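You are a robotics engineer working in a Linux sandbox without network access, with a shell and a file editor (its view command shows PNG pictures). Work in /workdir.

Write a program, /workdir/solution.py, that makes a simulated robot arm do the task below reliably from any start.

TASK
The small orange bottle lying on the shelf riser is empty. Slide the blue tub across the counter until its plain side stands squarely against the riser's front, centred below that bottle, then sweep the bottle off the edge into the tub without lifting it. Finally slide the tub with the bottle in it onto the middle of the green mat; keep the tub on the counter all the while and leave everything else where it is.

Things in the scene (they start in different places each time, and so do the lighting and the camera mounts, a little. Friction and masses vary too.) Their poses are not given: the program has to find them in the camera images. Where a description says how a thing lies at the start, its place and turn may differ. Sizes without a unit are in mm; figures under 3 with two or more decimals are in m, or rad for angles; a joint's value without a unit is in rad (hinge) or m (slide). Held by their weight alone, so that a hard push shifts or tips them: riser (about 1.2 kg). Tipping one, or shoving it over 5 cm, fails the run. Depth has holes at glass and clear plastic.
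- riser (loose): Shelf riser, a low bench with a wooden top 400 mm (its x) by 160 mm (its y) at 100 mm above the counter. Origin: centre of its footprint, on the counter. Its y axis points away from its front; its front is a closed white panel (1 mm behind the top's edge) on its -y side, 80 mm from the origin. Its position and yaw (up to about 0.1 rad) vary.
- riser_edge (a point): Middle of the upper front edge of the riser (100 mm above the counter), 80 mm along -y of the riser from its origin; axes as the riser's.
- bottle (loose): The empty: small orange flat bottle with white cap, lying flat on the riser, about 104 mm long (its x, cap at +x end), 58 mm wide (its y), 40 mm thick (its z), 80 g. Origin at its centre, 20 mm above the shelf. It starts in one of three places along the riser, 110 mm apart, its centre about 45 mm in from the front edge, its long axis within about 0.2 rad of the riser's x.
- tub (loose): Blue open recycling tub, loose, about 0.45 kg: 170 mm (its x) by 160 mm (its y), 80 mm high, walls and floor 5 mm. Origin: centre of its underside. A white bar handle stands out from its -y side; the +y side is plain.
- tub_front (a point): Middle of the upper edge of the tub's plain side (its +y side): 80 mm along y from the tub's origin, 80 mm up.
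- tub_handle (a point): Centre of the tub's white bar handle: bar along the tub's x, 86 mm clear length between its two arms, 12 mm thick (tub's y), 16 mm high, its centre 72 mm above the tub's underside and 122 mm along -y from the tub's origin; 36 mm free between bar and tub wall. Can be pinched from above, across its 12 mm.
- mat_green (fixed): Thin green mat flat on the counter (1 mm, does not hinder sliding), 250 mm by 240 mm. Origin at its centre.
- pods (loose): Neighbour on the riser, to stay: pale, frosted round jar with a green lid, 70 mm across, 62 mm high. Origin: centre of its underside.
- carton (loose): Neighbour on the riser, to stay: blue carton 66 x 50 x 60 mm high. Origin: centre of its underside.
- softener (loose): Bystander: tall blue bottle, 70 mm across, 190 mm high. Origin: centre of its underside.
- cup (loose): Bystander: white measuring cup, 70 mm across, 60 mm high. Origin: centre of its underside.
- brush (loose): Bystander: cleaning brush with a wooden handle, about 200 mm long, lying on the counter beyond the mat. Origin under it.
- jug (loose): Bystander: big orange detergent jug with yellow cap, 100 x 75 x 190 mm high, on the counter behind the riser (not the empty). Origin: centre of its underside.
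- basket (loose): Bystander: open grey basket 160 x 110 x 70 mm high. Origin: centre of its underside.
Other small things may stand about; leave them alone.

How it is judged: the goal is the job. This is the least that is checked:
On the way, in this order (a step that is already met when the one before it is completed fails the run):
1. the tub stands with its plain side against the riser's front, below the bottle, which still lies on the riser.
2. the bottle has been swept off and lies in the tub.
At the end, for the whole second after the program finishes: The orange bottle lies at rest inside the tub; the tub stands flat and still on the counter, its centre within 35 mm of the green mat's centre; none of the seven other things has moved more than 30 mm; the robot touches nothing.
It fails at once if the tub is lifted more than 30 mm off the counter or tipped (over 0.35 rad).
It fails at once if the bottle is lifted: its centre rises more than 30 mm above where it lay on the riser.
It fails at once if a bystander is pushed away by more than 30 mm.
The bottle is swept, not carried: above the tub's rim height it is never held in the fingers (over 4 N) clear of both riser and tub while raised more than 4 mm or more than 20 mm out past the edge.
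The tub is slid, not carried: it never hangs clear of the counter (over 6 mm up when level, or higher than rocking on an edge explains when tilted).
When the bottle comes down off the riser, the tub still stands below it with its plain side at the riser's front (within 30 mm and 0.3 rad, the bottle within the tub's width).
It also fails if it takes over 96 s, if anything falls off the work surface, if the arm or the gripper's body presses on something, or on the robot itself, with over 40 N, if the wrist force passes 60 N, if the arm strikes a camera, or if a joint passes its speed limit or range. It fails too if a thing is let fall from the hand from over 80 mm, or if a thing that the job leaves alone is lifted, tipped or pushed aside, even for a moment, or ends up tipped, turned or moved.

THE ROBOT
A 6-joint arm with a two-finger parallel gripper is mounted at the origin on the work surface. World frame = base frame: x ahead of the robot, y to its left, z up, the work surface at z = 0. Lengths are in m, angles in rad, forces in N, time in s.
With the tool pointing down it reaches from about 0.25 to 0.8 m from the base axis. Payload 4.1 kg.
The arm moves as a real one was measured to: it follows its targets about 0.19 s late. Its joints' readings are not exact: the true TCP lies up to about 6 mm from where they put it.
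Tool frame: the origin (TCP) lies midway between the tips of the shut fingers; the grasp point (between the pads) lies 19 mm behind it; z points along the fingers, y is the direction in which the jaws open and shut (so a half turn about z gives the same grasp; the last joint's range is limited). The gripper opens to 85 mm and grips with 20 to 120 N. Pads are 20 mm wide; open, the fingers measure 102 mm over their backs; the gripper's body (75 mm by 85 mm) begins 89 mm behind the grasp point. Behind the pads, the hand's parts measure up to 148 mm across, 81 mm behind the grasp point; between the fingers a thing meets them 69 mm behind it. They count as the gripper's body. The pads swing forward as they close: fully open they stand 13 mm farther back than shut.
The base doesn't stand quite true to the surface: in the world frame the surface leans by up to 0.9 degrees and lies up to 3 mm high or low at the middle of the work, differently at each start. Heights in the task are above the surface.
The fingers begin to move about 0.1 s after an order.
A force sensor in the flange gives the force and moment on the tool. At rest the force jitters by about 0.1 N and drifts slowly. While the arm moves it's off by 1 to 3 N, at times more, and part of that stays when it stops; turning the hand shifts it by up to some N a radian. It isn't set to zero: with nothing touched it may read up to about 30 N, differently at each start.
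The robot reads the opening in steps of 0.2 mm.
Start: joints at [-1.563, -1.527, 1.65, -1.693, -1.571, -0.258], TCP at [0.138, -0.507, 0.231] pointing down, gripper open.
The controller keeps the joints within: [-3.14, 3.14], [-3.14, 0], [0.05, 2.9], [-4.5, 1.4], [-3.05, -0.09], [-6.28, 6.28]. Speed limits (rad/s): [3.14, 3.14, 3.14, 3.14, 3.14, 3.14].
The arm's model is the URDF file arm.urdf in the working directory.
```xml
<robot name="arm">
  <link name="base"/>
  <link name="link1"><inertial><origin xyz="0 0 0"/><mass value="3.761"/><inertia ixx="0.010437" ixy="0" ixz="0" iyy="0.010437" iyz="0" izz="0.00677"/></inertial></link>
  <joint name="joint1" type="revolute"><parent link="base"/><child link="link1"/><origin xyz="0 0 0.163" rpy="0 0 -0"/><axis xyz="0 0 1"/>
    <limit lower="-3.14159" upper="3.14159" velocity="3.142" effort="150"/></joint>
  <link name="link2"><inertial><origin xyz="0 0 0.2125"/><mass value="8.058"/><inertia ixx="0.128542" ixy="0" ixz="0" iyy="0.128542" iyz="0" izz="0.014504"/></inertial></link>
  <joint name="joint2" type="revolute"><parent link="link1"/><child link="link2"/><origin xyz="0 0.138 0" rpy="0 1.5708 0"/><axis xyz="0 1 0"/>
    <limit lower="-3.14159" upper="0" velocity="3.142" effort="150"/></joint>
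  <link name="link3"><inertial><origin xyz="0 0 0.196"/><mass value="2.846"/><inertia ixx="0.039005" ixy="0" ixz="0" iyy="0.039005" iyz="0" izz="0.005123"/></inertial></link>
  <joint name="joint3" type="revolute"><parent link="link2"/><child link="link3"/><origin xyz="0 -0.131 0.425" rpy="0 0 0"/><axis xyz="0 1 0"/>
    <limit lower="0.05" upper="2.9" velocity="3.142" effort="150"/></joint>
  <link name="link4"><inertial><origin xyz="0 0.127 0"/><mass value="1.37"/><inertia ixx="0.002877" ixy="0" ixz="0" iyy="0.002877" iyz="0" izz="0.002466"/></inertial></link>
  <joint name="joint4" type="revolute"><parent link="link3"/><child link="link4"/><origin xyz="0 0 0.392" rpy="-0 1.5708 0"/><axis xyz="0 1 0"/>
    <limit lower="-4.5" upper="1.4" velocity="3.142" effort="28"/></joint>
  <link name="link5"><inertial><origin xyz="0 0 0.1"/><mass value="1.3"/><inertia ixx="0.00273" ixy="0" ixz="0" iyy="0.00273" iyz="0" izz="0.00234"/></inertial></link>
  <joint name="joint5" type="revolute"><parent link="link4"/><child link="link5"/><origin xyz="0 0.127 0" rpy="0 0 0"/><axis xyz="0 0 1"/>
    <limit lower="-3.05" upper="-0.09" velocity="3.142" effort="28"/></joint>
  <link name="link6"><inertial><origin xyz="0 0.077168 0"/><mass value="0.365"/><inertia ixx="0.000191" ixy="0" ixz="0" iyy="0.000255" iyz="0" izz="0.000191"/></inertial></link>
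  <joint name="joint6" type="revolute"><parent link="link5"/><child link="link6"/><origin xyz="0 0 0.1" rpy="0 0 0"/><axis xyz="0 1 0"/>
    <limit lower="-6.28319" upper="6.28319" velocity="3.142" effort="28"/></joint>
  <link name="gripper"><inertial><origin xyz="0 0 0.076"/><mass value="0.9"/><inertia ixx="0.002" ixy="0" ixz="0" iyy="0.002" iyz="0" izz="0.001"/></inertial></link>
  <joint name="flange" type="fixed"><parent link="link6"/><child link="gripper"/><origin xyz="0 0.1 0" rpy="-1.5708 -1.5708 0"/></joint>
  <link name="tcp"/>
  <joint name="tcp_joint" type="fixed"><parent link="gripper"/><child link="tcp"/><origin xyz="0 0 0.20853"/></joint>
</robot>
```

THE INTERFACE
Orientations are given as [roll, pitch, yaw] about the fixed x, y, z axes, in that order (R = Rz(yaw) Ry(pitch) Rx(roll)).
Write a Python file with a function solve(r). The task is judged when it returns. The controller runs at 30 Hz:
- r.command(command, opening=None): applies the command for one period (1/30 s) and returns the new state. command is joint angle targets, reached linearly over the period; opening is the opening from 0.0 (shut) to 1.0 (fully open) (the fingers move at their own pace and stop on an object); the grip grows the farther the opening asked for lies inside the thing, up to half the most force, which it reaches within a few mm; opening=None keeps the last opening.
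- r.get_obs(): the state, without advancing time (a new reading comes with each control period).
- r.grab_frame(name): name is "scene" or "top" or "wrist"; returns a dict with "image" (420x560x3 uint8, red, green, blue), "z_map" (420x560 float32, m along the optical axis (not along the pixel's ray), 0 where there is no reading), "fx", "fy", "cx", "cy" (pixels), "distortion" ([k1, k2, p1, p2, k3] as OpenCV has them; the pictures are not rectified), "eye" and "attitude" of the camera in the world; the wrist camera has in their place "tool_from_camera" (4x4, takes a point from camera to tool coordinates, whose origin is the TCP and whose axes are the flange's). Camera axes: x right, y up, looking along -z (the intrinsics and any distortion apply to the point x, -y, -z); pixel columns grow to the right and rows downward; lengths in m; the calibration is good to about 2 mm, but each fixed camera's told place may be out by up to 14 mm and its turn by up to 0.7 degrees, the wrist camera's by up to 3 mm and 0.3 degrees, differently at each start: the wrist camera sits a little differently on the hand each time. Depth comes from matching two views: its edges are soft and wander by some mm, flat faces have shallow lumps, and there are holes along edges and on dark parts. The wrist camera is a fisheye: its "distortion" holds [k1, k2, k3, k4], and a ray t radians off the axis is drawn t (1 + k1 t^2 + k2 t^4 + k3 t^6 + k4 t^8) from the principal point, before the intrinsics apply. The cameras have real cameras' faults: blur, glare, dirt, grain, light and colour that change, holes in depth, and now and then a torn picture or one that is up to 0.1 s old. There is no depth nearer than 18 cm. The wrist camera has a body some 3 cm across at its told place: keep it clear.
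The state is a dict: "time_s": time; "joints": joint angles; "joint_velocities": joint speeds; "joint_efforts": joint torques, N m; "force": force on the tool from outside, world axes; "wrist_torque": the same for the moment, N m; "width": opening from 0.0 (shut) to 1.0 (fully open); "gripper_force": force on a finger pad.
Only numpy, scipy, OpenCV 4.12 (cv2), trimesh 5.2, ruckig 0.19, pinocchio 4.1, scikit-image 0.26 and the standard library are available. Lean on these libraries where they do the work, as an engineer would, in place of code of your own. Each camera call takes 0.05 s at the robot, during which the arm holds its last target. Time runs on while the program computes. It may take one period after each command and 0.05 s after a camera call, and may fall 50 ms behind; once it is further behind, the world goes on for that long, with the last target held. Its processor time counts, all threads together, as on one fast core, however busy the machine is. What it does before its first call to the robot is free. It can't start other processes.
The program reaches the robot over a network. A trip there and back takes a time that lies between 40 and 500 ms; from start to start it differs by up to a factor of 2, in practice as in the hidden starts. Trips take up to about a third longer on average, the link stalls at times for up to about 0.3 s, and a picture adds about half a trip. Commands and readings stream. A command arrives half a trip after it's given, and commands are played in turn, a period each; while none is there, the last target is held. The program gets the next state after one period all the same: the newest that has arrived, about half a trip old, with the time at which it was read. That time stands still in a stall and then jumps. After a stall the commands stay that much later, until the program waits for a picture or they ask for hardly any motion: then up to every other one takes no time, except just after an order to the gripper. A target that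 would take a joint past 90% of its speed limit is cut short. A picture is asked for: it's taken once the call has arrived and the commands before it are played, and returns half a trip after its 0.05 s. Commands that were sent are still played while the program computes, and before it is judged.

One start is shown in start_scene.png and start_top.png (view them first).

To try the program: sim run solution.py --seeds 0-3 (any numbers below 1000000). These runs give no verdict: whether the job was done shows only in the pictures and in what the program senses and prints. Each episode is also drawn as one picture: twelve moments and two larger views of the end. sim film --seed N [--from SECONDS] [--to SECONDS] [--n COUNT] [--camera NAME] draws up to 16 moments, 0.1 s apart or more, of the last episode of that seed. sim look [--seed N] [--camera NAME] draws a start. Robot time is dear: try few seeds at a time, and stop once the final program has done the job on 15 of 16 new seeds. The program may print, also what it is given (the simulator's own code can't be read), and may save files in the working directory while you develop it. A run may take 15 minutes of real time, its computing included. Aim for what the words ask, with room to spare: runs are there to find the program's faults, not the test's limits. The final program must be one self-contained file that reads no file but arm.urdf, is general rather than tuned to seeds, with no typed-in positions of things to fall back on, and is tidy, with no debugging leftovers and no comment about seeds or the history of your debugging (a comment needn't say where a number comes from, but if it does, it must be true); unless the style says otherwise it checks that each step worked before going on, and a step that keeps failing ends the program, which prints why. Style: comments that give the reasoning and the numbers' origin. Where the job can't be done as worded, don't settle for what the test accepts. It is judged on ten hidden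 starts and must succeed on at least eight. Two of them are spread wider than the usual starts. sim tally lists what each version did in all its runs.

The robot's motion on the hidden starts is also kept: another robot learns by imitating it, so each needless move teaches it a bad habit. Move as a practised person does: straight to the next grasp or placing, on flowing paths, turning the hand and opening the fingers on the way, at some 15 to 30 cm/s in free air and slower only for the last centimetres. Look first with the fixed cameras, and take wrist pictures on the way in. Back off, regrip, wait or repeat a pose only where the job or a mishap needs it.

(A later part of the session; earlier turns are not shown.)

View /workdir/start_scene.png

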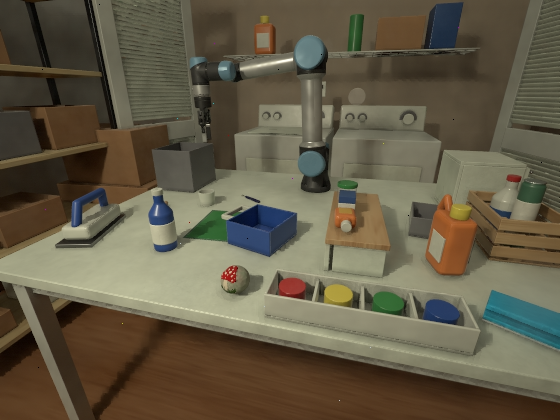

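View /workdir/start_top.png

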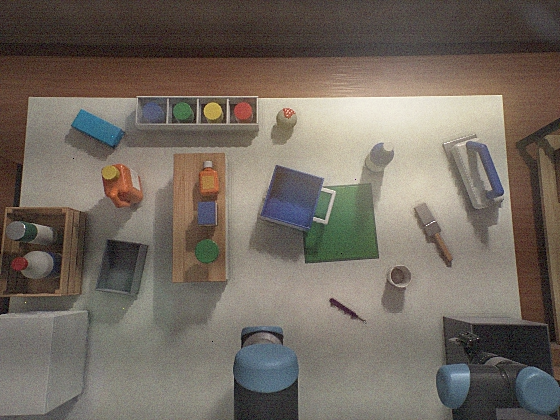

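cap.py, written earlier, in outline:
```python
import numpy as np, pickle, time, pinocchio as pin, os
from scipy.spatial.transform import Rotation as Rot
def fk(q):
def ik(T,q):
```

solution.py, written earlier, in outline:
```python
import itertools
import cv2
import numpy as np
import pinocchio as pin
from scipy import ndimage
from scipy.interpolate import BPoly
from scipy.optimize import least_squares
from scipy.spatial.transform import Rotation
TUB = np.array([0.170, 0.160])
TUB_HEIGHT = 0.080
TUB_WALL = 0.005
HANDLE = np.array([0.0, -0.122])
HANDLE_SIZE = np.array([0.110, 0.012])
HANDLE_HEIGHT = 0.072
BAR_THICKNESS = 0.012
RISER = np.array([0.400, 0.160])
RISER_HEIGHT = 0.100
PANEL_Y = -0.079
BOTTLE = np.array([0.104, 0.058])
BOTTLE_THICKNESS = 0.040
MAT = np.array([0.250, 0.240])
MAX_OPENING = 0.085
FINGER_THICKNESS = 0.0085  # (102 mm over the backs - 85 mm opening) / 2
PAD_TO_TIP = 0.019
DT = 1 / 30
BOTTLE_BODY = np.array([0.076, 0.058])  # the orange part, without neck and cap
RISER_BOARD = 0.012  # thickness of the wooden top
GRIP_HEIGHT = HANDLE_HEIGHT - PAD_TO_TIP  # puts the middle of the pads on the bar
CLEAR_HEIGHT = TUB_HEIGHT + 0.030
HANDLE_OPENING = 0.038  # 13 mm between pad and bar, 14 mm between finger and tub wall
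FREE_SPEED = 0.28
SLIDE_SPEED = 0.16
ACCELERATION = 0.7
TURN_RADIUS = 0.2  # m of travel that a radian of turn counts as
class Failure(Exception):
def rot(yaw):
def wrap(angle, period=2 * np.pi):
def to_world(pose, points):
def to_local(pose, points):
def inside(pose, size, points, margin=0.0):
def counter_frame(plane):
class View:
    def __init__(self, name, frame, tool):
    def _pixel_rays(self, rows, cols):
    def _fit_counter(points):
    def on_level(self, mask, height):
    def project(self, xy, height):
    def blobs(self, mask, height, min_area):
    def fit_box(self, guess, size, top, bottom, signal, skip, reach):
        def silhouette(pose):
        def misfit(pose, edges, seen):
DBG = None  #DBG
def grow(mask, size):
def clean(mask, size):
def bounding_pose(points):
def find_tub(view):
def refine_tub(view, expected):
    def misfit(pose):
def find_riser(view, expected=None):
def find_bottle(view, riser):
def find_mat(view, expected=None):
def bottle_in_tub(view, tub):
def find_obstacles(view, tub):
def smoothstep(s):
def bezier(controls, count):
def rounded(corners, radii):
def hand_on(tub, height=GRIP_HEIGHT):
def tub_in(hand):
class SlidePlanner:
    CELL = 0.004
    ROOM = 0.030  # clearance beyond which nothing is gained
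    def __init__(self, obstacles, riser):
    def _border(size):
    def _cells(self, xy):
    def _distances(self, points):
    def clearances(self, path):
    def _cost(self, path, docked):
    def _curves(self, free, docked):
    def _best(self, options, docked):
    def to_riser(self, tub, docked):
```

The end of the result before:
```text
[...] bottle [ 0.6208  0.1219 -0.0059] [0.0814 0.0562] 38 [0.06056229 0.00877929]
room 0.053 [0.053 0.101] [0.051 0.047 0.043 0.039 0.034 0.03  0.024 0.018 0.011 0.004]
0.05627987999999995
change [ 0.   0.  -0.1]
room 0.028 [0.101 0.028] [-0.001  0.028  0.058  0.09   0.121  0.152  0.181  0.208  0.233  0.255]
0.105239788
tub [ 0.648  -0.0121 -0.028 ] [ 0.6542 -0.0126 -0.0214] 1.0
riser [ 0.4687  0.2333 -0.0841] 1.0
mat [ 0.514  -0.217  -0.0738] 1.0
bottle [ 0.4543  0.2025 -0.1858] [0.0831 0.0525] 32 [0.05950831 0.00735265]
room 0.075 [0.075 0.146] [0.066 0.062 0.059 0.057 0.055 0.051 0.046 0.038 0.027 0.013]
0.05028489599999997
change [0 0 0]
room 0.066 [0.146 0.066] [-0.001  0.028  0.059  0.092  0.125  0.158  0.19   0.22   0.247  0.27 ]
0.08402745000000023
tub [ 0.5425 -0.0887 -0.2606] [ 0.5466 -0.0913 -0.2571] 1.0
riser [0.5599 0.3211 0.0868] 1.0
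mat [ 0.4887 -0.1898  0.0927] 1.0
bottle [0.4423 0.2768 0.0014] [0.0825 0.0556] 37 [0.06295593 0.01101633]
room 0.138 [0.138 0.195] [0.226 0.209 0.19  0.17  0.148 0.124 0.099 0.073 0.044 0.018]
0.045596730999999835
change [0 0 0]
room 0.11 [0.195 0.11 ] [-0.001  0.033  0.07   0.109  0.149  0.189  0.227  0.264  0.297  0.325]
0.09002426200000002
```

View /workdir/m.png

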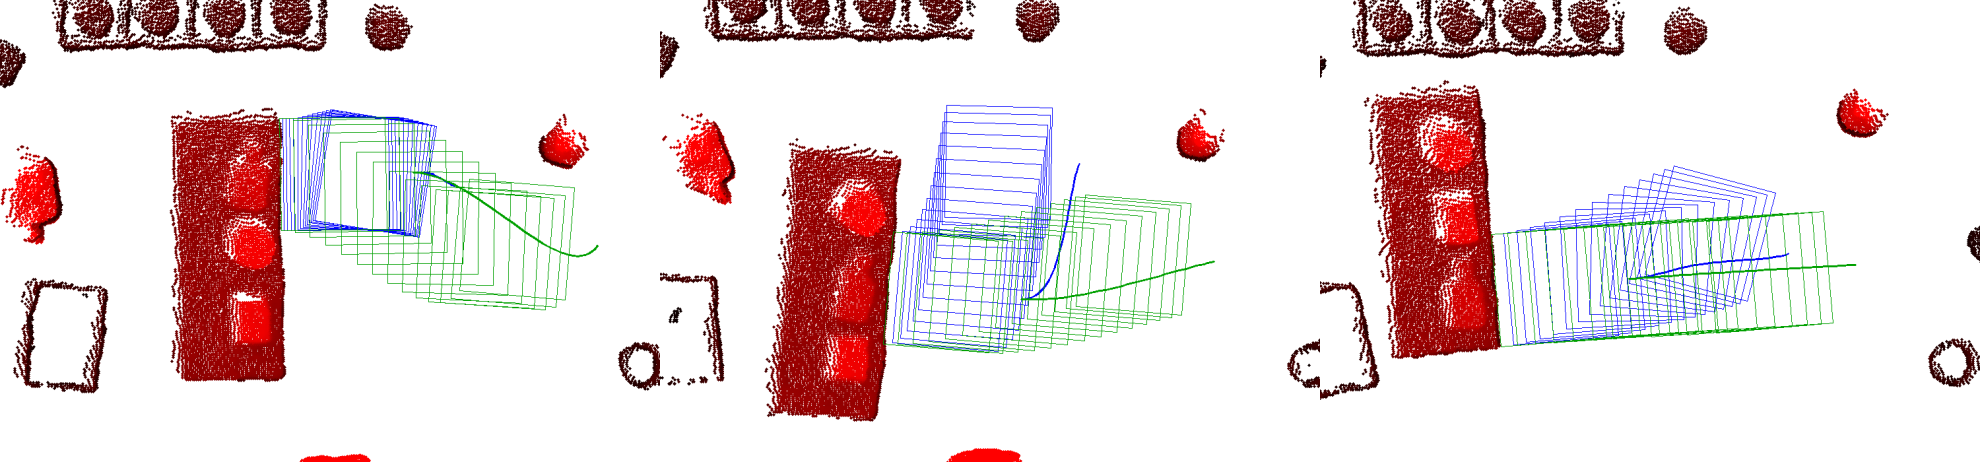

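```bash
cd /workdir; sim run solution.py --seeds 1-2
```

```text
seed 1: ran (25.17 s, 0.26 s of it while the program computed)
  peaks (forces smoothed over 0.04 s; joint_speed as a share of its limit): {'wrist_N': 15.67, 'joint_speed': 0.2}
  printed:
    tub [ 0.5425 -0.0887 -0.2606] [ 0.5466 -0.0913 -0.2571] 1.0
    riser [0.5599 0.3211 0.0868] 1.0
    mat [ 0.4887 -0.1898  0.0927] 1.0
    bottle [0.4423 0.2768 0.0014] [0.0825 0.0556] 37 [0.06295593 0.01101633]
    tubw [ 0.5617 -0.1079 -0.2491] 0.92
    room 0.139 [0.139 0.195] [0.226 0.209 0.191 0.17  0.148 0.124 0.099 0.073 0.044 0.018]
    width 8.358665105386416 62.169764041900635
    docked [0.4821247  0.1368651  0.08680582] [0.49270171 0.01532447 0.053      0.08680582]
    tubw [0.4812 0.1456 0.0832] 0.93
    riser [0.5742 0.3116 0.0822] 0.72
    bottle [0.4532 0.2692 0.0628] [0.0844 0.0613] 807 [0.06315657 0.011861  ]
    riser moved [-0.00014041  0.00706814] dock error [0.00373624 0.00120763] 0.0010037491444607194
    tubw [0.4807 0.1398 0.0853] 0.94
    orange cm2 39.36
    in tub True
    change [0 0 0]
    room 0.109 [0.192 0.109] [-0.004  0.03   0.067  0.107  0.147  0.187  0.226  0.263  0.296  0.325]
    width 8.358665105386416 61.80994749069214
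    tubw [ 0.5044 -0.2033  0.0864] 0.92
    orange cm2 36.64
    mat [ 0.501  -0.2101  0.0963] 1.0
    in tub True off [0.00062268 0.00309432] [0.00338537 0.00683012]
    key 6105
seed 2: ran (25.56 s, 0.29 s of it while the program computed)
  peaks (forces smoothed over 0.04 s; joint_speed as a share of its limit): {'wrist_N': 20.27, 'joint_speed': 0.22}
  printed:
    tub [ 0.648  -0.0121 -0.028 ] [ 0.6542 -0.0126 -0.0214] 1.0
    riser [ 0.4687  0.2333 -0.0841] 1.0
    mat [ 0.514  -0.217  -0.0738] 1.0
    bottle [ 0.4543  0.2025 -0.1858] [0.0831 0.0525] 32 [0.05950831 0.00735265]
    tubw [ 0.6429 -0.0137 -0.0168] 0.92
    room 0.074 [0.074 0.147] [0.065 0.062 0.058 0.056 0.054 0.051 0.046 0.038 0.027 0.013]
    width 8.358665105386416 62.42250680923462
    docked [ 0.44626337  0.07356811 -0.08405312] [ 0.43602096 -0.04800118  0.053      -0.08405312]
    tubw [ 0.4461  0.0781 -0.0862] 0.93
    riser [ 0.4577  0.2354 -0.0842] 0.6
    bottle [ 0.4413  0.2079 -0.2565] [0.0855 0.0607] 1145 [0.06423606 0.01151236]
    riser moved [-6.39407893e-06  3.21093303e-03] dock error [0.00193881 0.00130707] -0.001925398067612355
    tubw [ 0.4462  0.0755 -0.0856] 0.86
    orange cm2 35.84
    in tub True
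    change [0 0 0]
    room 0.067 [0.147 0.067] [-0.003  0.026  0.057  0.09   0.124  0.157  0.189  0.219  0.247  0.27 ]
    width 8.358665105386416 62.194522360478004
    tubw [ 0.5032 -0.2188 -0.0896] 0.9
    orange cm2 36.160000000000004
    mat [ 0.5029 -0.2213 -0.0709] 1.0
    in tub True off [ 0.00040349 -0.00071993] [0.00033579 0.00252587]
    key 2818
seed 1 drawn, picture: /workdir/pics/film_5_1.png
seed 2 drawn, picture: /workdir/pics/film_5_2.png
2 run
```

```bash
cd /workdir; cat > pl.py <<'E'
import pickle,sys,numpy as np,cv2
def plot(series,W=1800,H=170):
    im=np.full((H,W,3),255,'u1'); name,ys=series; ys=np.array(ys); lo,hi=ys.min(),ys.max()
    for v in np.linspace(lo,hi,5):
        y=int(H-8-(v-lo)/(hi-lo+1e-9)*(H-16)); cv2.line(im,(50,y),(W,y),(225,225,225)); cv2.putText(im,'%.2f'%v,(0,y+4),0,.4,(0,0,0))
    for y,c in zip(ys,[(0,0,220),(0,150,0),(220,0,0)]):
        cv2.polylines(im,[np.c_[np.linspace(50,W,len(y)),H-8-(y-lo)/(hi-lo+1e-9)*(H-16)].astype('i4')],False,c)
    cv2.putText(im,name,(60,24),0,.5,(0,0,0)); return im
out=[];pics=[]
for k in sys.argv[1:]:
    log,views=pickle.load(open(f'data/r{k}.pkl','rb'))
    F=np.array([l[3]['force'] for l in log]);M=np.array([l[3]['wrist_torque'] for l in log]);P=np.array([l[1] for l in log]);Q=np.array([l[2] for l in log])
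    i0=[i for i,l in enumerate(log) if l[0]=='close'][0]+6
    ims=[plot(('F',(F-F[i0]).T),H=230),plot(('M',(M-M[i0]).T)),plot(('pos',Q[:,:3].T-[[.5],[0],[0]]),H=110)]
    for i in range(1,len(log)):
        if log[i][0]!=log[i-1][0]:
            x=int(50+i/(len(log)-1)*1750)
            for im in ims: cv2.line(im,(x,0),(x,300),(150,150,150))
            cv2.putText(ims[0],log[i][0],(x,10),0,.4,(0,0,0))
    out+=ims
    pics.append(np.hstack([v[2]['image'][...,::-1] for v in views if v[1]=='wrist'][:4]))
cv2.imwrite('m.png',np.vstack(out)); cv2.imwrite('m2.png',np.vstack(pics))
E
python pl.py 6105 2818
```

View /workdir/m.png

View /workdir/m2.png

View /workdir/pics/film_5_1.png

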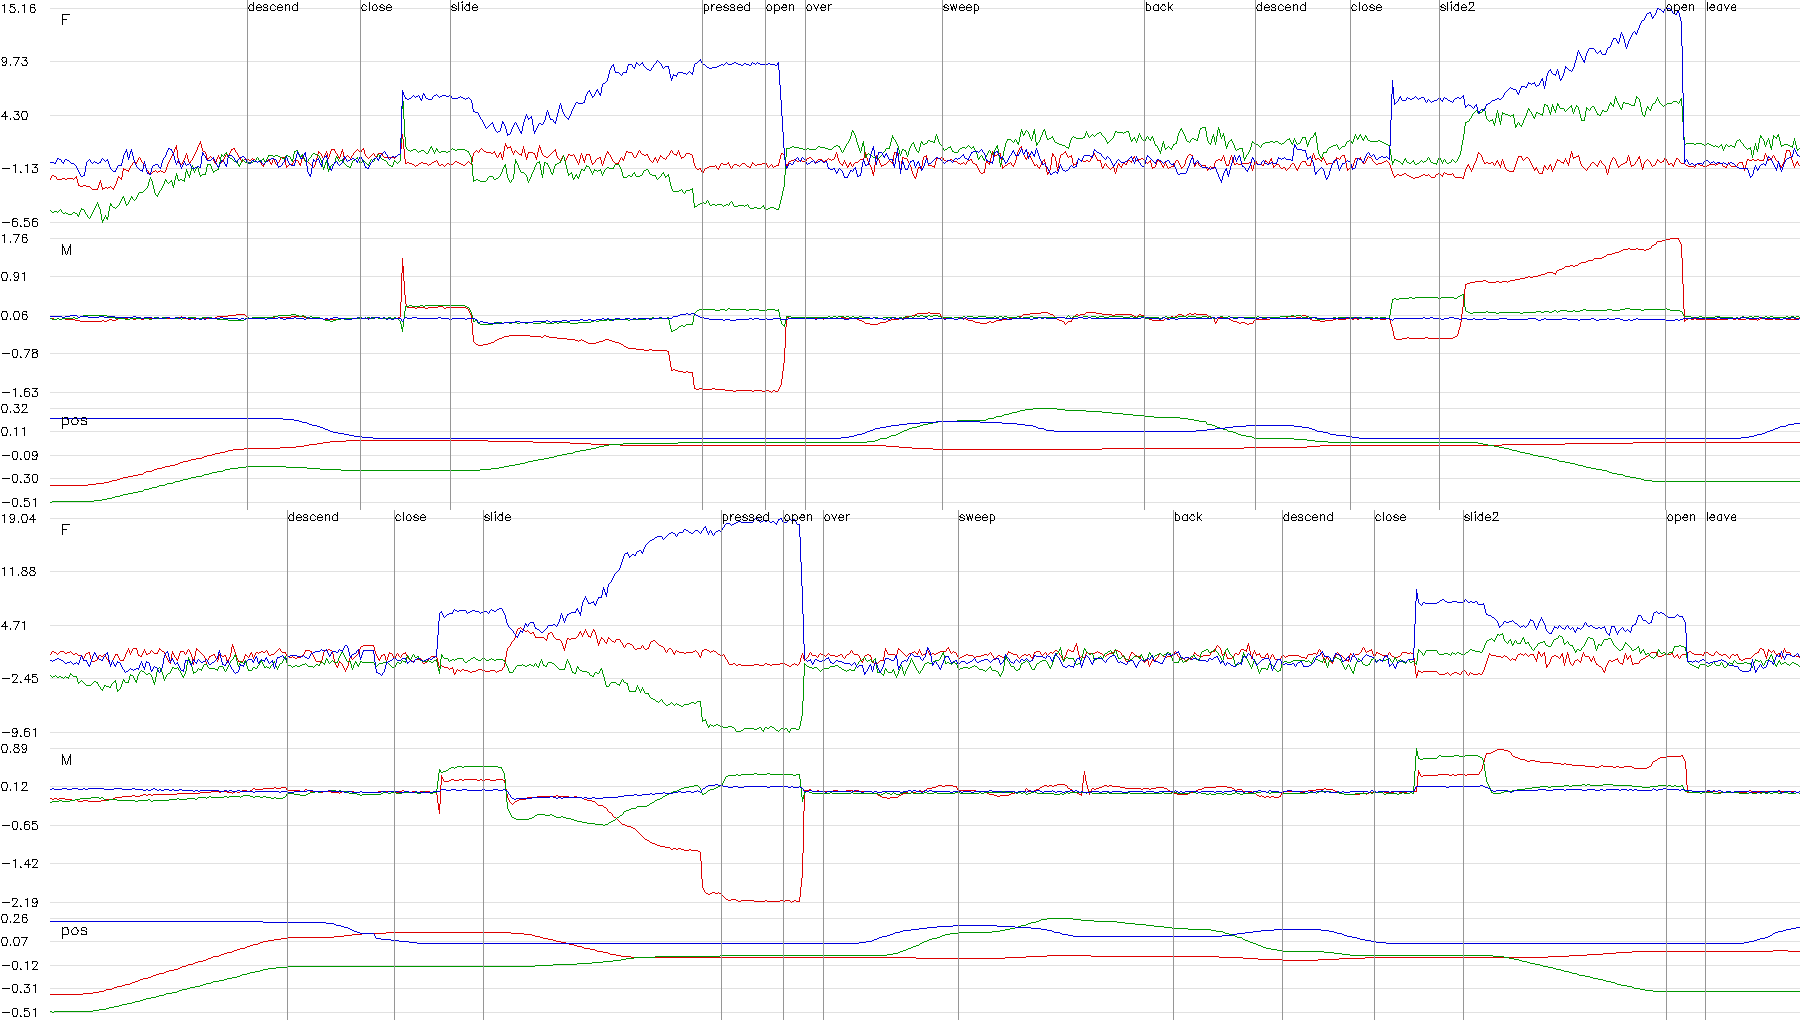

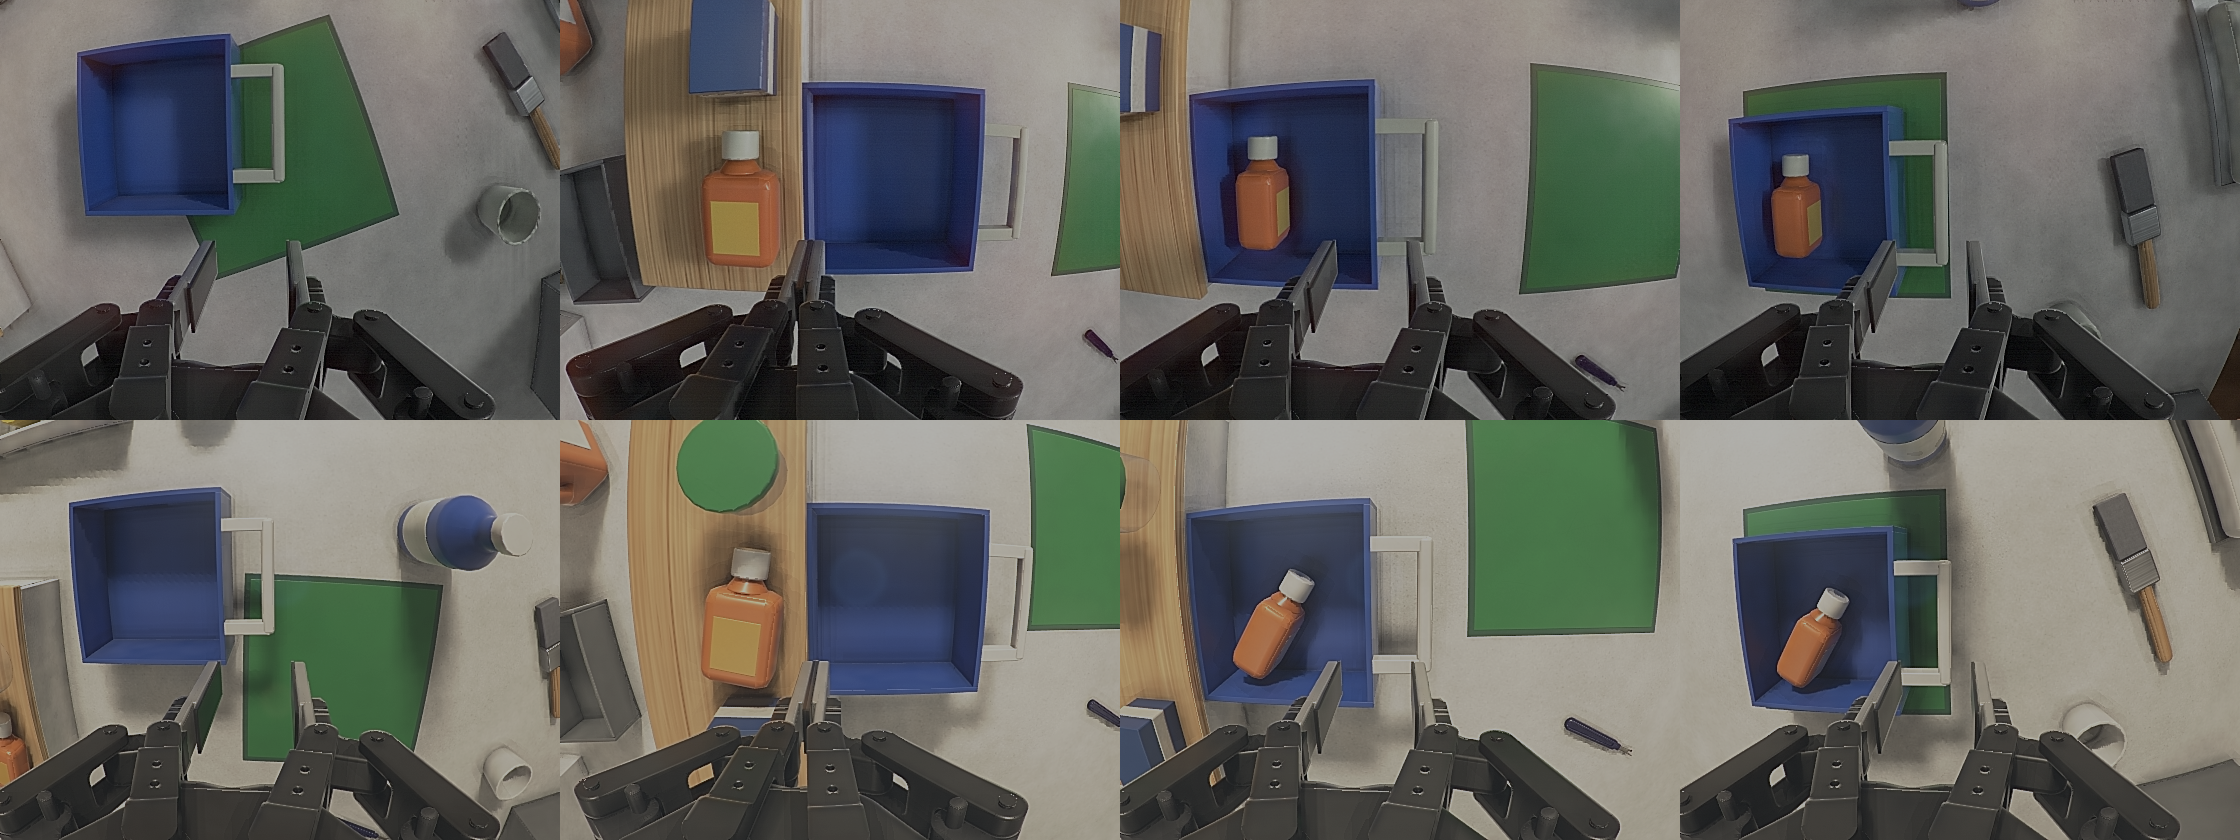

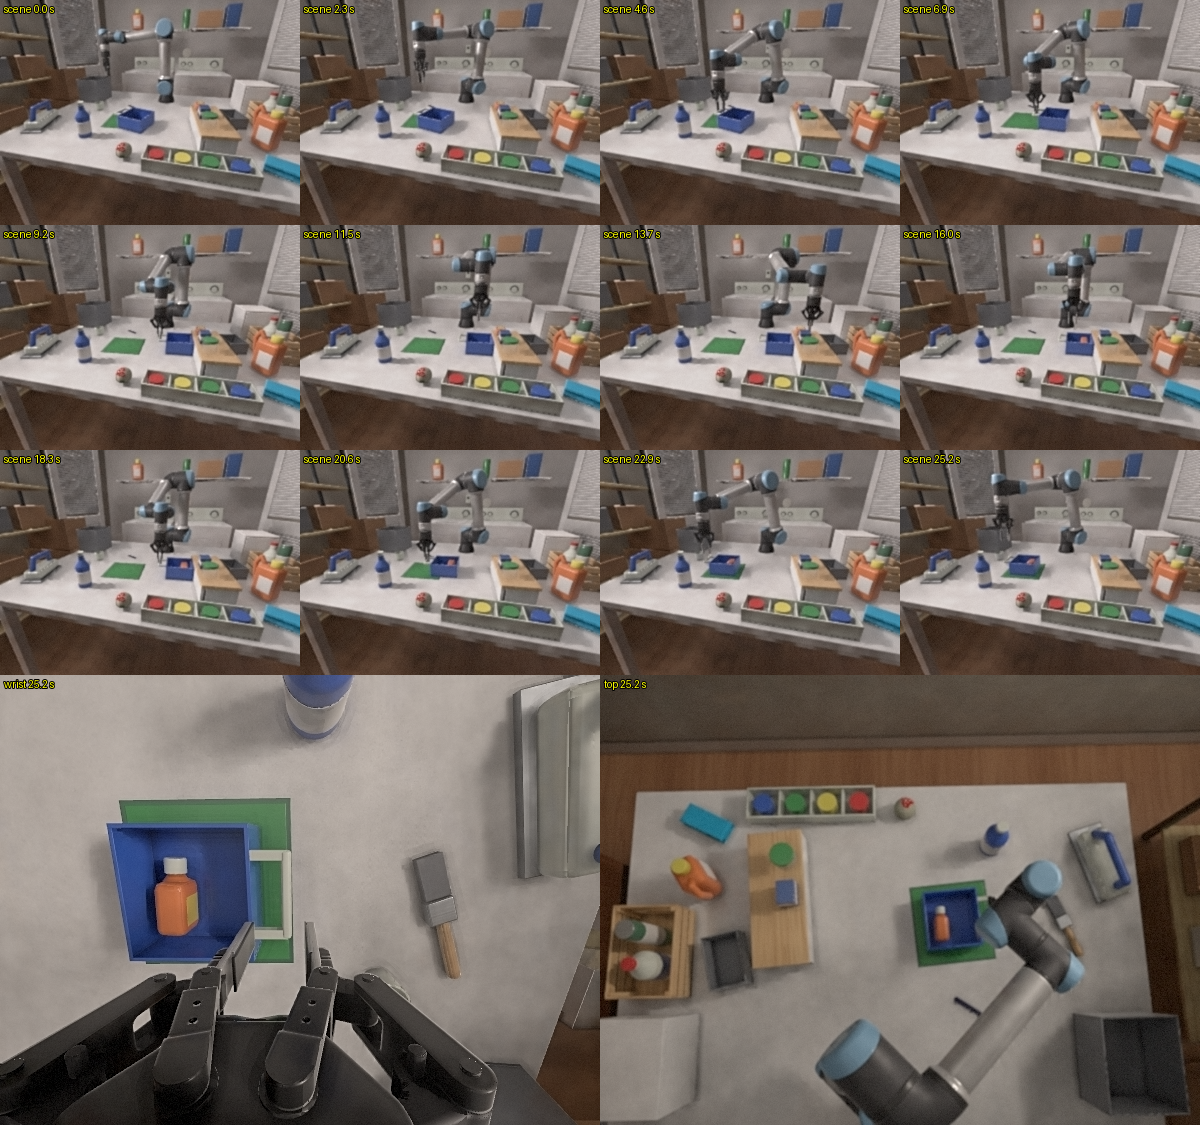

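```bash
cd /workdir; cat > t3.py <<'E'
import pickle,sys
from solution import *
from cap import fk
np.set_printoptions(suppress=True,linewidth=160)
for k in sys.argv[1:]:
    log,views=pickle.load(open(f'data/r{k}.pkl','rb'))
    for tag,n,f,s in views:
        v=View(n,f,fk(s['joints']))
        if n=='wrist':
            vel=(fk(s['joints']+.01*s['joint_velocities'])-fk(s['joints']))[:3,3]/.01
            l=[l for l in log if l[3]['time_s']<s['time_s']][-1]
            print(tag,s['time_s'],l[3]['time_s'],'vel',(vel*1e3).round(1),'pos',fk(s['joints'])[:3,3].round(4),'cmd',l[1].round(4),'plane',v.plane.round(4), 'z@',round(v.plane@[.5,0,1],4))
        else:
            print(tag,v.plane.round(4))
            try: find_riser(v)
            except Failure as e: print(e)
    print()
    i=[i for i,l in enumerate(log) if l[0]=='pressed'][0]
    for l in log[i-45:i+12:2]: print(l[3]['time_s'],(l[1][:3]*1e3).round(1),(l[2][:3]*1e3).round(1),l[3]['force'].round(1),l[3]['wrist_torque'].round(2))
    i=[i for i,l in enumerate(log) if l[0]=='close'][0]
    for l in log[i:i+35:2]: print(l[3]['time_s'],(l[2][:3]*1e3).round(1),round(l[3]['width']*85,1),round(l[3]['gripper_force']),l[3]['force'].round(1))
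E
python t3.py 6105 2818
```

```text
 [-0.0154  0.0098  0.0048]
riser [0.5599 0.3211 0.0868] 1.0
approach 3.0667 2.8167 vel [ 3.9  4.2 -1.1] pos [ 0.4669 -0.1969  0.23  ] cmd [ 0.4672 -0.1966  0.23   -0.2571] plane [-0.0006 -0.0028  0.0055] z@ 0.0052
over 12.1667 11.925 vel [-1.7  5.2  1.7] pos [0.4564 0.2049 0.2045] cmd [0.4561 0.2049 0.2    0.0868] plane [-0.0038  0.0081  0.0066] z@ 0.0047
back 16.4083 16.175 vel [ -0.7 -14.    4.6] pos [0.4696 0.0522 0.1748] cmd [0.4689 0.0522 0.17   0.0832] plane [-0.002   0.0037  0.0073] z@ 0.0063
leave 23.575 23.3167 vel [-0.6 -0.6  7.6] pos [ 0.5146 -0.3287  0.1975] cmd [ 0.5141 -0.3279  0.193   0.0853] plane [-0.0027 -0.004   0.0069] z@ 0.0055
end [-0.0169  0.0093  0.0054]
riser [0.5604 0.3249 0.0755] 1.0

7.425 [495.1  -3.1  53. ] [506.7 -50.7  53.6] [ 2.9 -4.5  2.3] [-0.47 -0.07 -0.06]
7.4833 [494.2   2.8  53. ] [504.6 -42.1  53.6] [ 3.6 -4.2  3.5] [-0.52 -0.09 -0.05]
7.5417 [493.8   5.8  53. ] [502.5 -33.4  53.6] [ 2.8 -4.4  3. ] [-0.52 -0.04 -0.05]
7.625 [493.6   7.1  53. ] [499.7 -21.1  53.6] [ 3.3 -4.3  3. ] [-0.48 -0.04 -0.04]
7.7 [493.5   7.7  53. ] [497.6 -11.2  53.7] [ 3.5 -4.4  4.3] [-0.44 -0.03 -0.04]
7.7667 [493.4   8.4  53. ] [496.3  -4.3  53.7] [ 3.6 -4.3  5.8] [-0.45 -0.04 -0.03]
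7.8333 [493.4   9.1  53. ] [495.4   0.6  53.8] [ 2.7 -3.9  5.4] [-0.5  -0.01 -0.03]
7.8667 [493.3   9.7  53. ] [495.1   2.3  53.8] [ 3.3 -4.4  5.1] [-0.54 -0.02 -0.04]
7.9583 [493.2  10.4  53. ] [494.6   5.3  53.8] [ 3.9 -5.2  5.4] [-0.61 -0.02 -0.03]
8.0167 [493.1  11.1  53. ] [494.4   6.5  53.8] [ 3.9 -5.1  6.2] [-0.64 -0.03 -0.03]
8.0917 [493.1  11.7  53. ] [494.2   7.7  53.8] [ 3.5 -5.1  6.3] [-0.65 -0.03 -0.03]
8.15 [493.   12.4  53. ] [494.1   8.4  53.8] [ 3.7 -4.9  6.4] [-0.66 -0.02 -0.02]
8.2333 [492.9  13.   53. ] [494.    9.3  53.8] [ 3.7 -4.4  5.6] [-0.68  0.   -0.02]
8.275 [492.9  13.7  53. ] [493.9   9.8  53.8] [ 2.8 -5.   5.9] [-0.67  0.02 -0.02]
8.3667 [492.8  14.4  53. ] [493.8  10.7  53.8] [ 2.8 -5.4  6.6] [-0.69  0.01 -0.02]
8.4333 [492.7  15.   53. ] [493.8  11.4  53.8] [ 3.3 -4.7  5.7] [-0.68  0.01 -0.03]
8.4917 [492.7  15.7  53. ] [493.7  12.   53.8] [ 3.5 -4.9  6. ] [-0.7   0.02 -0.02]
8.5333 [492.6  16.4  53. ] [493.7  12.3  53.8] [ 3.8 -6.6  5.2] [-1.1  -0.25  0.01]
8.625 [492.6  17.   53. ] [493.6  13.1  53.8] [ 4.  -6.7  5.4] [-1.14 -0.19  0.05]
8.6917 [492.5  17.6  53. ] [493.5  13.8  53.8] [ 3.4 -6.8  5.2] [-1.15 -0.16  0.06]
8.7583 [492.5  18.   53. ] [493.5  14.4  53.8] [ 3.7 -6.5  5.5] [-1.16 -0.13  0.07]
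8.8167 [492.4  18.2  53. ] [493.4  15.   53.8] [ 2.5 -8.2  6.2] [-1.51  0.12  0.07]
8.9 [492.4  18.3  53. ] [493.3  15.7  53.8] [ 2.2 -7.9  6.6] [-1.53  0.2   0.  ]
8.95 [492.4  18.3  53. ] [493.2  16.1  53.8] [ 2.2 -7.8  6. ] [-1.53  0.21 -0.02]
9.025 [492.4  18.3  53. ] [493.2  16.7  53.8] [ 2.5 -8.1  5.8] [-1.54  0.21 -0.04]
9.0917 [492.4  18.3  53. ] [493.2  17.1  53.8] [ 2.5 -8.1  5.9] [-1.55  0.19 -0.05]
9.1417 [492.4  18.3  53. ] [493.2  17.2  53.8] [ 2.7 -8.   6.2] [-1.55  0.2  -0.05]
9.2333 [492.4  18.3  53. ] [493.1  17.4  53.8] [ 2.6 -8.   6.3] [-1.56  0.19 -0.04]
9.2917 [492.4  18.3  53. ] [493.1  17.4  53.8] [ 2.2 -7.6  6.2] [-1.56  0.19 -0.05]
4.6 [ 531.5 -226.1   66. ] 38.1 0 [ 3.8 -3.8 -3.1]
4.6667 [ 531.5 -226.1   60.8] 38.1 0 [ 3.5 -3.7 -4.3]
4.7333 [ 531.5 -226.1   57.2] 38.1 0 [ 3.6 -3.3 -3.8]
4.7917 [ 531.5 -226.1   55.3] 38.1 0 [ 3.4 -3.2 -3.3]
4.8583 [ 531.5 -226.1   54.1] 38.1 0 [ 3.8 -3.3 -3. ]
4.9333 [ 531.6 -226.1   53.5] 38.1 0 [ 3.3 -3.5 -3. ]
4.9917 [ 531.6 -226.1   53.3] 30.7 0 [ 3.3 -4.1 -3.1]
5.0333 [ 531.6 -226.1   53.2] 24.6 0 [ 3.6 -3.7 -3.1]
5.125 [ 531.6 -226.3   53.2] 11.1 13 [5.7 3.5 3.5]
5.2 [ 531.8 -226.2   53.4] 8.4 62 [ 2.8 -2.3  2.6]
5.2583 [ 531.8 -226.2   53.4] 8.4 62 [ 2.7 -2.4  3. ]
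5.325 [ 531.8 -226.2   53.4] 8.4 62 [ 2.7 -2.7  3. ]
5.3833 [ 531.8 -226.2   53.4] 8.4 62 [ 2.7 -2.4  3.2]
5.45 [ 531.8 -226.2   53.4] 8.4 62 [ 2.6 -2.6  2.7]
5.5167 [ 531.8 -226.2   53.4] 8.4 62 [ 2.9 -2.8  3. ]
5.575 [ 531.8 -226.2   53.4] 8.4 62 [ 2.5 -2.6  2.8]
5.6667 [ 531.8 -226.2   53.4] 8.4 62 [ 2.4 -2.6  3. ]
5.725 [ 531.8 -226.2   53.4] 8.4 62 [ 2.7 -2.5  3. ]
 [0.008  0.0128 0.0039]
riser [ 0.4687  0.2333 -0.0841] 1.0
approach 3.6667 3.4083 vel [4.7 3.3 1.5] pos [ 0.6011 -0.1338  0.23  ] cmd [ 0.6016 -0.1335  0.23   -0.0214] plane [ 0.0134  0.0088 -0.0039] z@ 0.0027
over 12.5667 12.325 vel [-0.9  5.   0.9] pos [0.4295 0.1427 0.203 ] cmd [ 0.4322  0.145   0.2    -0.0841] plane [ 0.0144  0.0134 -0.003 ] z@ 0.0042
back 17.1 16.7667 vel [-1.2 -1.7 -0.1] pos [ 0.4158 -0.0139  0.1728] cmd [ 0.4183 -0.0118  0.17   -0.0862] plane [ 0.0164  0.0107 -0.0034] z@ 0.0048
leave 23.9583 23.725 vel [-1.6  0.6  6.2] pos [ 0.4893 -0.3418  0.1934] cmd [ 0.4924 -0.3396  0.193  -0.0856] plane [ 0.0136  0.0034 -0.0046] z@ 0.0022
end [0.0072 0.0124 0.0041]
riser [ 0.469   0.2363 -0.0887] 1.0

7.8167 [441.4 -68.6  53. ] [481.9 -97.1  54.1] [ 1.4 -2.9 -2.8] [-0.1  -0.67 -0.12]
7.8917 [438.1 -62.2  53. ] [471.3 -91.9  54.2] [ 1.8 -4.3 -2.4] [-0.2  -0.63 -0.13]
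7.9583 [436.7 -58.2  53. ] [462.3 -86.5  54.2] [ 1.1 -3.9 -1. ] [-0.31 -0.58 -0.13]
8.0167 [436.3 -56.3  53. ] [455.4 -81.1  54.2] [ 1.5 -4.3 -0.3] [-0.4  -0.5  -0.11]
8.0917 [436.2 -55.5  53. ] [448.1 -73.7  54.2] [ 0.4 -3.8  1.7] [-0.46 -0.4  -0.08]
8.15 [436.2 -54.8  53. ] [444.1 -68.4  54.2] [ 1.  -5.   1.3] [-0.5  -0.35 -0.08]
8.225 [436.1 -54.2  53. ] [440.8 -63.2  54.2] [ 0.2 -5.1  1.6] [-0.55 -0.33 -0.07]
8.275 [436.  -53.5  53. ] [439.5 -60.8  54.2] [ 0.3 -5.2  2.3] [-0.65 -0.3  -0.08]
8.3583 [436.  -52.9  53. ] [438.3 -58.2  54.3] [ 0.2 -5.3  3. ] [-0.75 -0.29 -0.06]
8.4167 [435.9 -52.2  53. ] [437.9 -57.   54.3] [ 1.  -5.9  3.6] [-0.82 -0.24 -0.05]
8.4833 [436.  -51.5  53. ] [437.6 -56.   54.3] [ 1.2 -6.2  4. ] [-0.85 -0.18 -0.04]
8.5417 [436.  -50.9  53. ] [437.4 -55.3  54.3] [ 0.6 -6.1  4.1] [-0.89 -0.14 -0.04]
8.6167 [436.  -50.2  53. ] [437.3 -54.4  54.3] [-0.3 -6.8  4.1] [-0.92 -0.08 -0.04]
8.6833 [436.  -49.5  53. ] [437.2 -53.7  54.3] [ 0.1 -6.5  4.7] [-0.95 -0.02 -0.04]
8.725 [436.  -48.9  53. ] [437.2 -53.3  54.3] [ 0.1 -6.6  4.1] [-0.96  0.01 -0.03]
8.8 [436.  -48.2  53. ] [437.1 -52.5  54.3] [-0.2 -7.   4.7] [-0.95  0.07 -0.02]
8.8833 [436.1 -47.5  53. ] [437.1 -51.7  54.3] [-0.3 -6.7  4.9] [-0.97  0.08 -0.01]
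8.95 [436.1 -46.9  53. ] [437.2 -51.   54.3] [-0.2 -6.4  4.5] [-0.97  0.1  -0.01]
9.0 [436.2 -46.2  53. ] [437.2 -50.6  54.3] [-0.3 -6.4  4.9] [-0.98  0.13  0.01]
9.0917 [436.2 -45.7  53. ] [437.2 -49.8  54.3] [-0.  -9.1  4.9] [-1.71 -0.05  0.04]
9.1583 [436.3 -45.3  53. ] [437.3 -49.3  54.4] [ 0.  -9.8  4.4] [-1.85  0.02  0.12]
9.225 [436.3 -45.1  53. ] [437.3 -48.6  54.4] [-0.1 -9.7  4.2] [-1.82  0.05  0.12]
9.2667 [436.3 -45.   53. ] [437.3 -48.2  54.4] [-0.5 -9.5  5. ] [-1.82  0.1   0.12]
9.325 [436.3 -45.   53. ] [437.4 -47.7  54.4] [-0.6 -9.8  5.3] [-1.89  0.18  0.1 ]
9.4083 [436.3 -45.   53. ] [437.4 -47.1  54.4] [-1.8 -9.7  5.9] [-1.97  0.33  0.08]
9.4917 [436.3 -45.   53. ] [437.4 -46.7  54.4] [ -1.8 -10.    5.9] [-1.96  0.33  0.09]
9.5583 [436.3 -45.   53. ] [437.4 -46.6  54.4] [ -1.9 -10.3   6.1] [-1.99  0.33  0.08]
9.6167 [436.3 -45.   53. ] [437.4 -46.5  54.4] [ -1.9 -10.    6. ] [-1.98  0.35  0.09]
9.6167 [436.3 -45.   53. ] [437.4 -46.5  54.4] [ -1.9 -10.    6. ] [-1.98  0.35  0.09]
5.15 [ 640.8 -135.7   79. ] 38.1 0 [ -1.1  -1.8 -12.1]
5.225 [ 640.9 -135.7   72.5] 38.1 0 [ -1.   -1.2 -12.5]
5.2583 [ 640.9 -135.7   69.5] 38.1 0 [ -0.3  -1.1 -12.2]
5.3583 [ 640.9 -135.7   61.4] 38.1 0 [ -1.3  -0.8 -12.5]
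5.4 [ 640.8 -135.7   58.8] 38.1 0 [ -1.2  -0.5 -12.3]
5.4917 [ 640.8 -135.7   55.3] 38.1 0 [ -1.   -0.8 -12.4]
5.5417 [ 640.8 -135.7   54.4] 36.6 0 [ -1.6  -1.  -12.4]
5.6083 [ 640.9 -135.7   53.7] 27.0 0 [ -0.9  -1.1 -12.4]
5.6917 [ 640.9 -135.7   53.3] 14.8 0 [ -0.8  -0.8 -12. ]
5.7583 [ 641.1 -135.8   53.5] 8.4 62 [-2.  -0.1 -6. ]
5.8167 [ 641.1 -135.7   53.5] 8.4 62 [-2.3 -0.6 -6.4]
5.8833 [ 641.1 -135.7   53.5] 8.4 62 [-2.3 -0.8 -6.2]
5.9583 [ 641.1 -135.7   53.5] 8.4 62 [-2.6 -0.6 -5.9]
6.025 [ 641.1 -135.7   53.5] 8.4 62 [-2.5 -0.7 -5.8]
6.0833 [ 641.1 -135.7   53.5] 8.4 62 [-2.7 -1.  -6.2]
6.1583 [ 641.1 -135.7   53.5] 8.4 62 [-2.8 -0.5 -5.8]
6.2167 [ 641.1 -135.7   53.5] 8.4 62 [-2.6 -0.9 -5.9]
6.275 [ 641.1 -135.7   53.5] 8.4 62 [-2.7 -0.5 -5.9]
```

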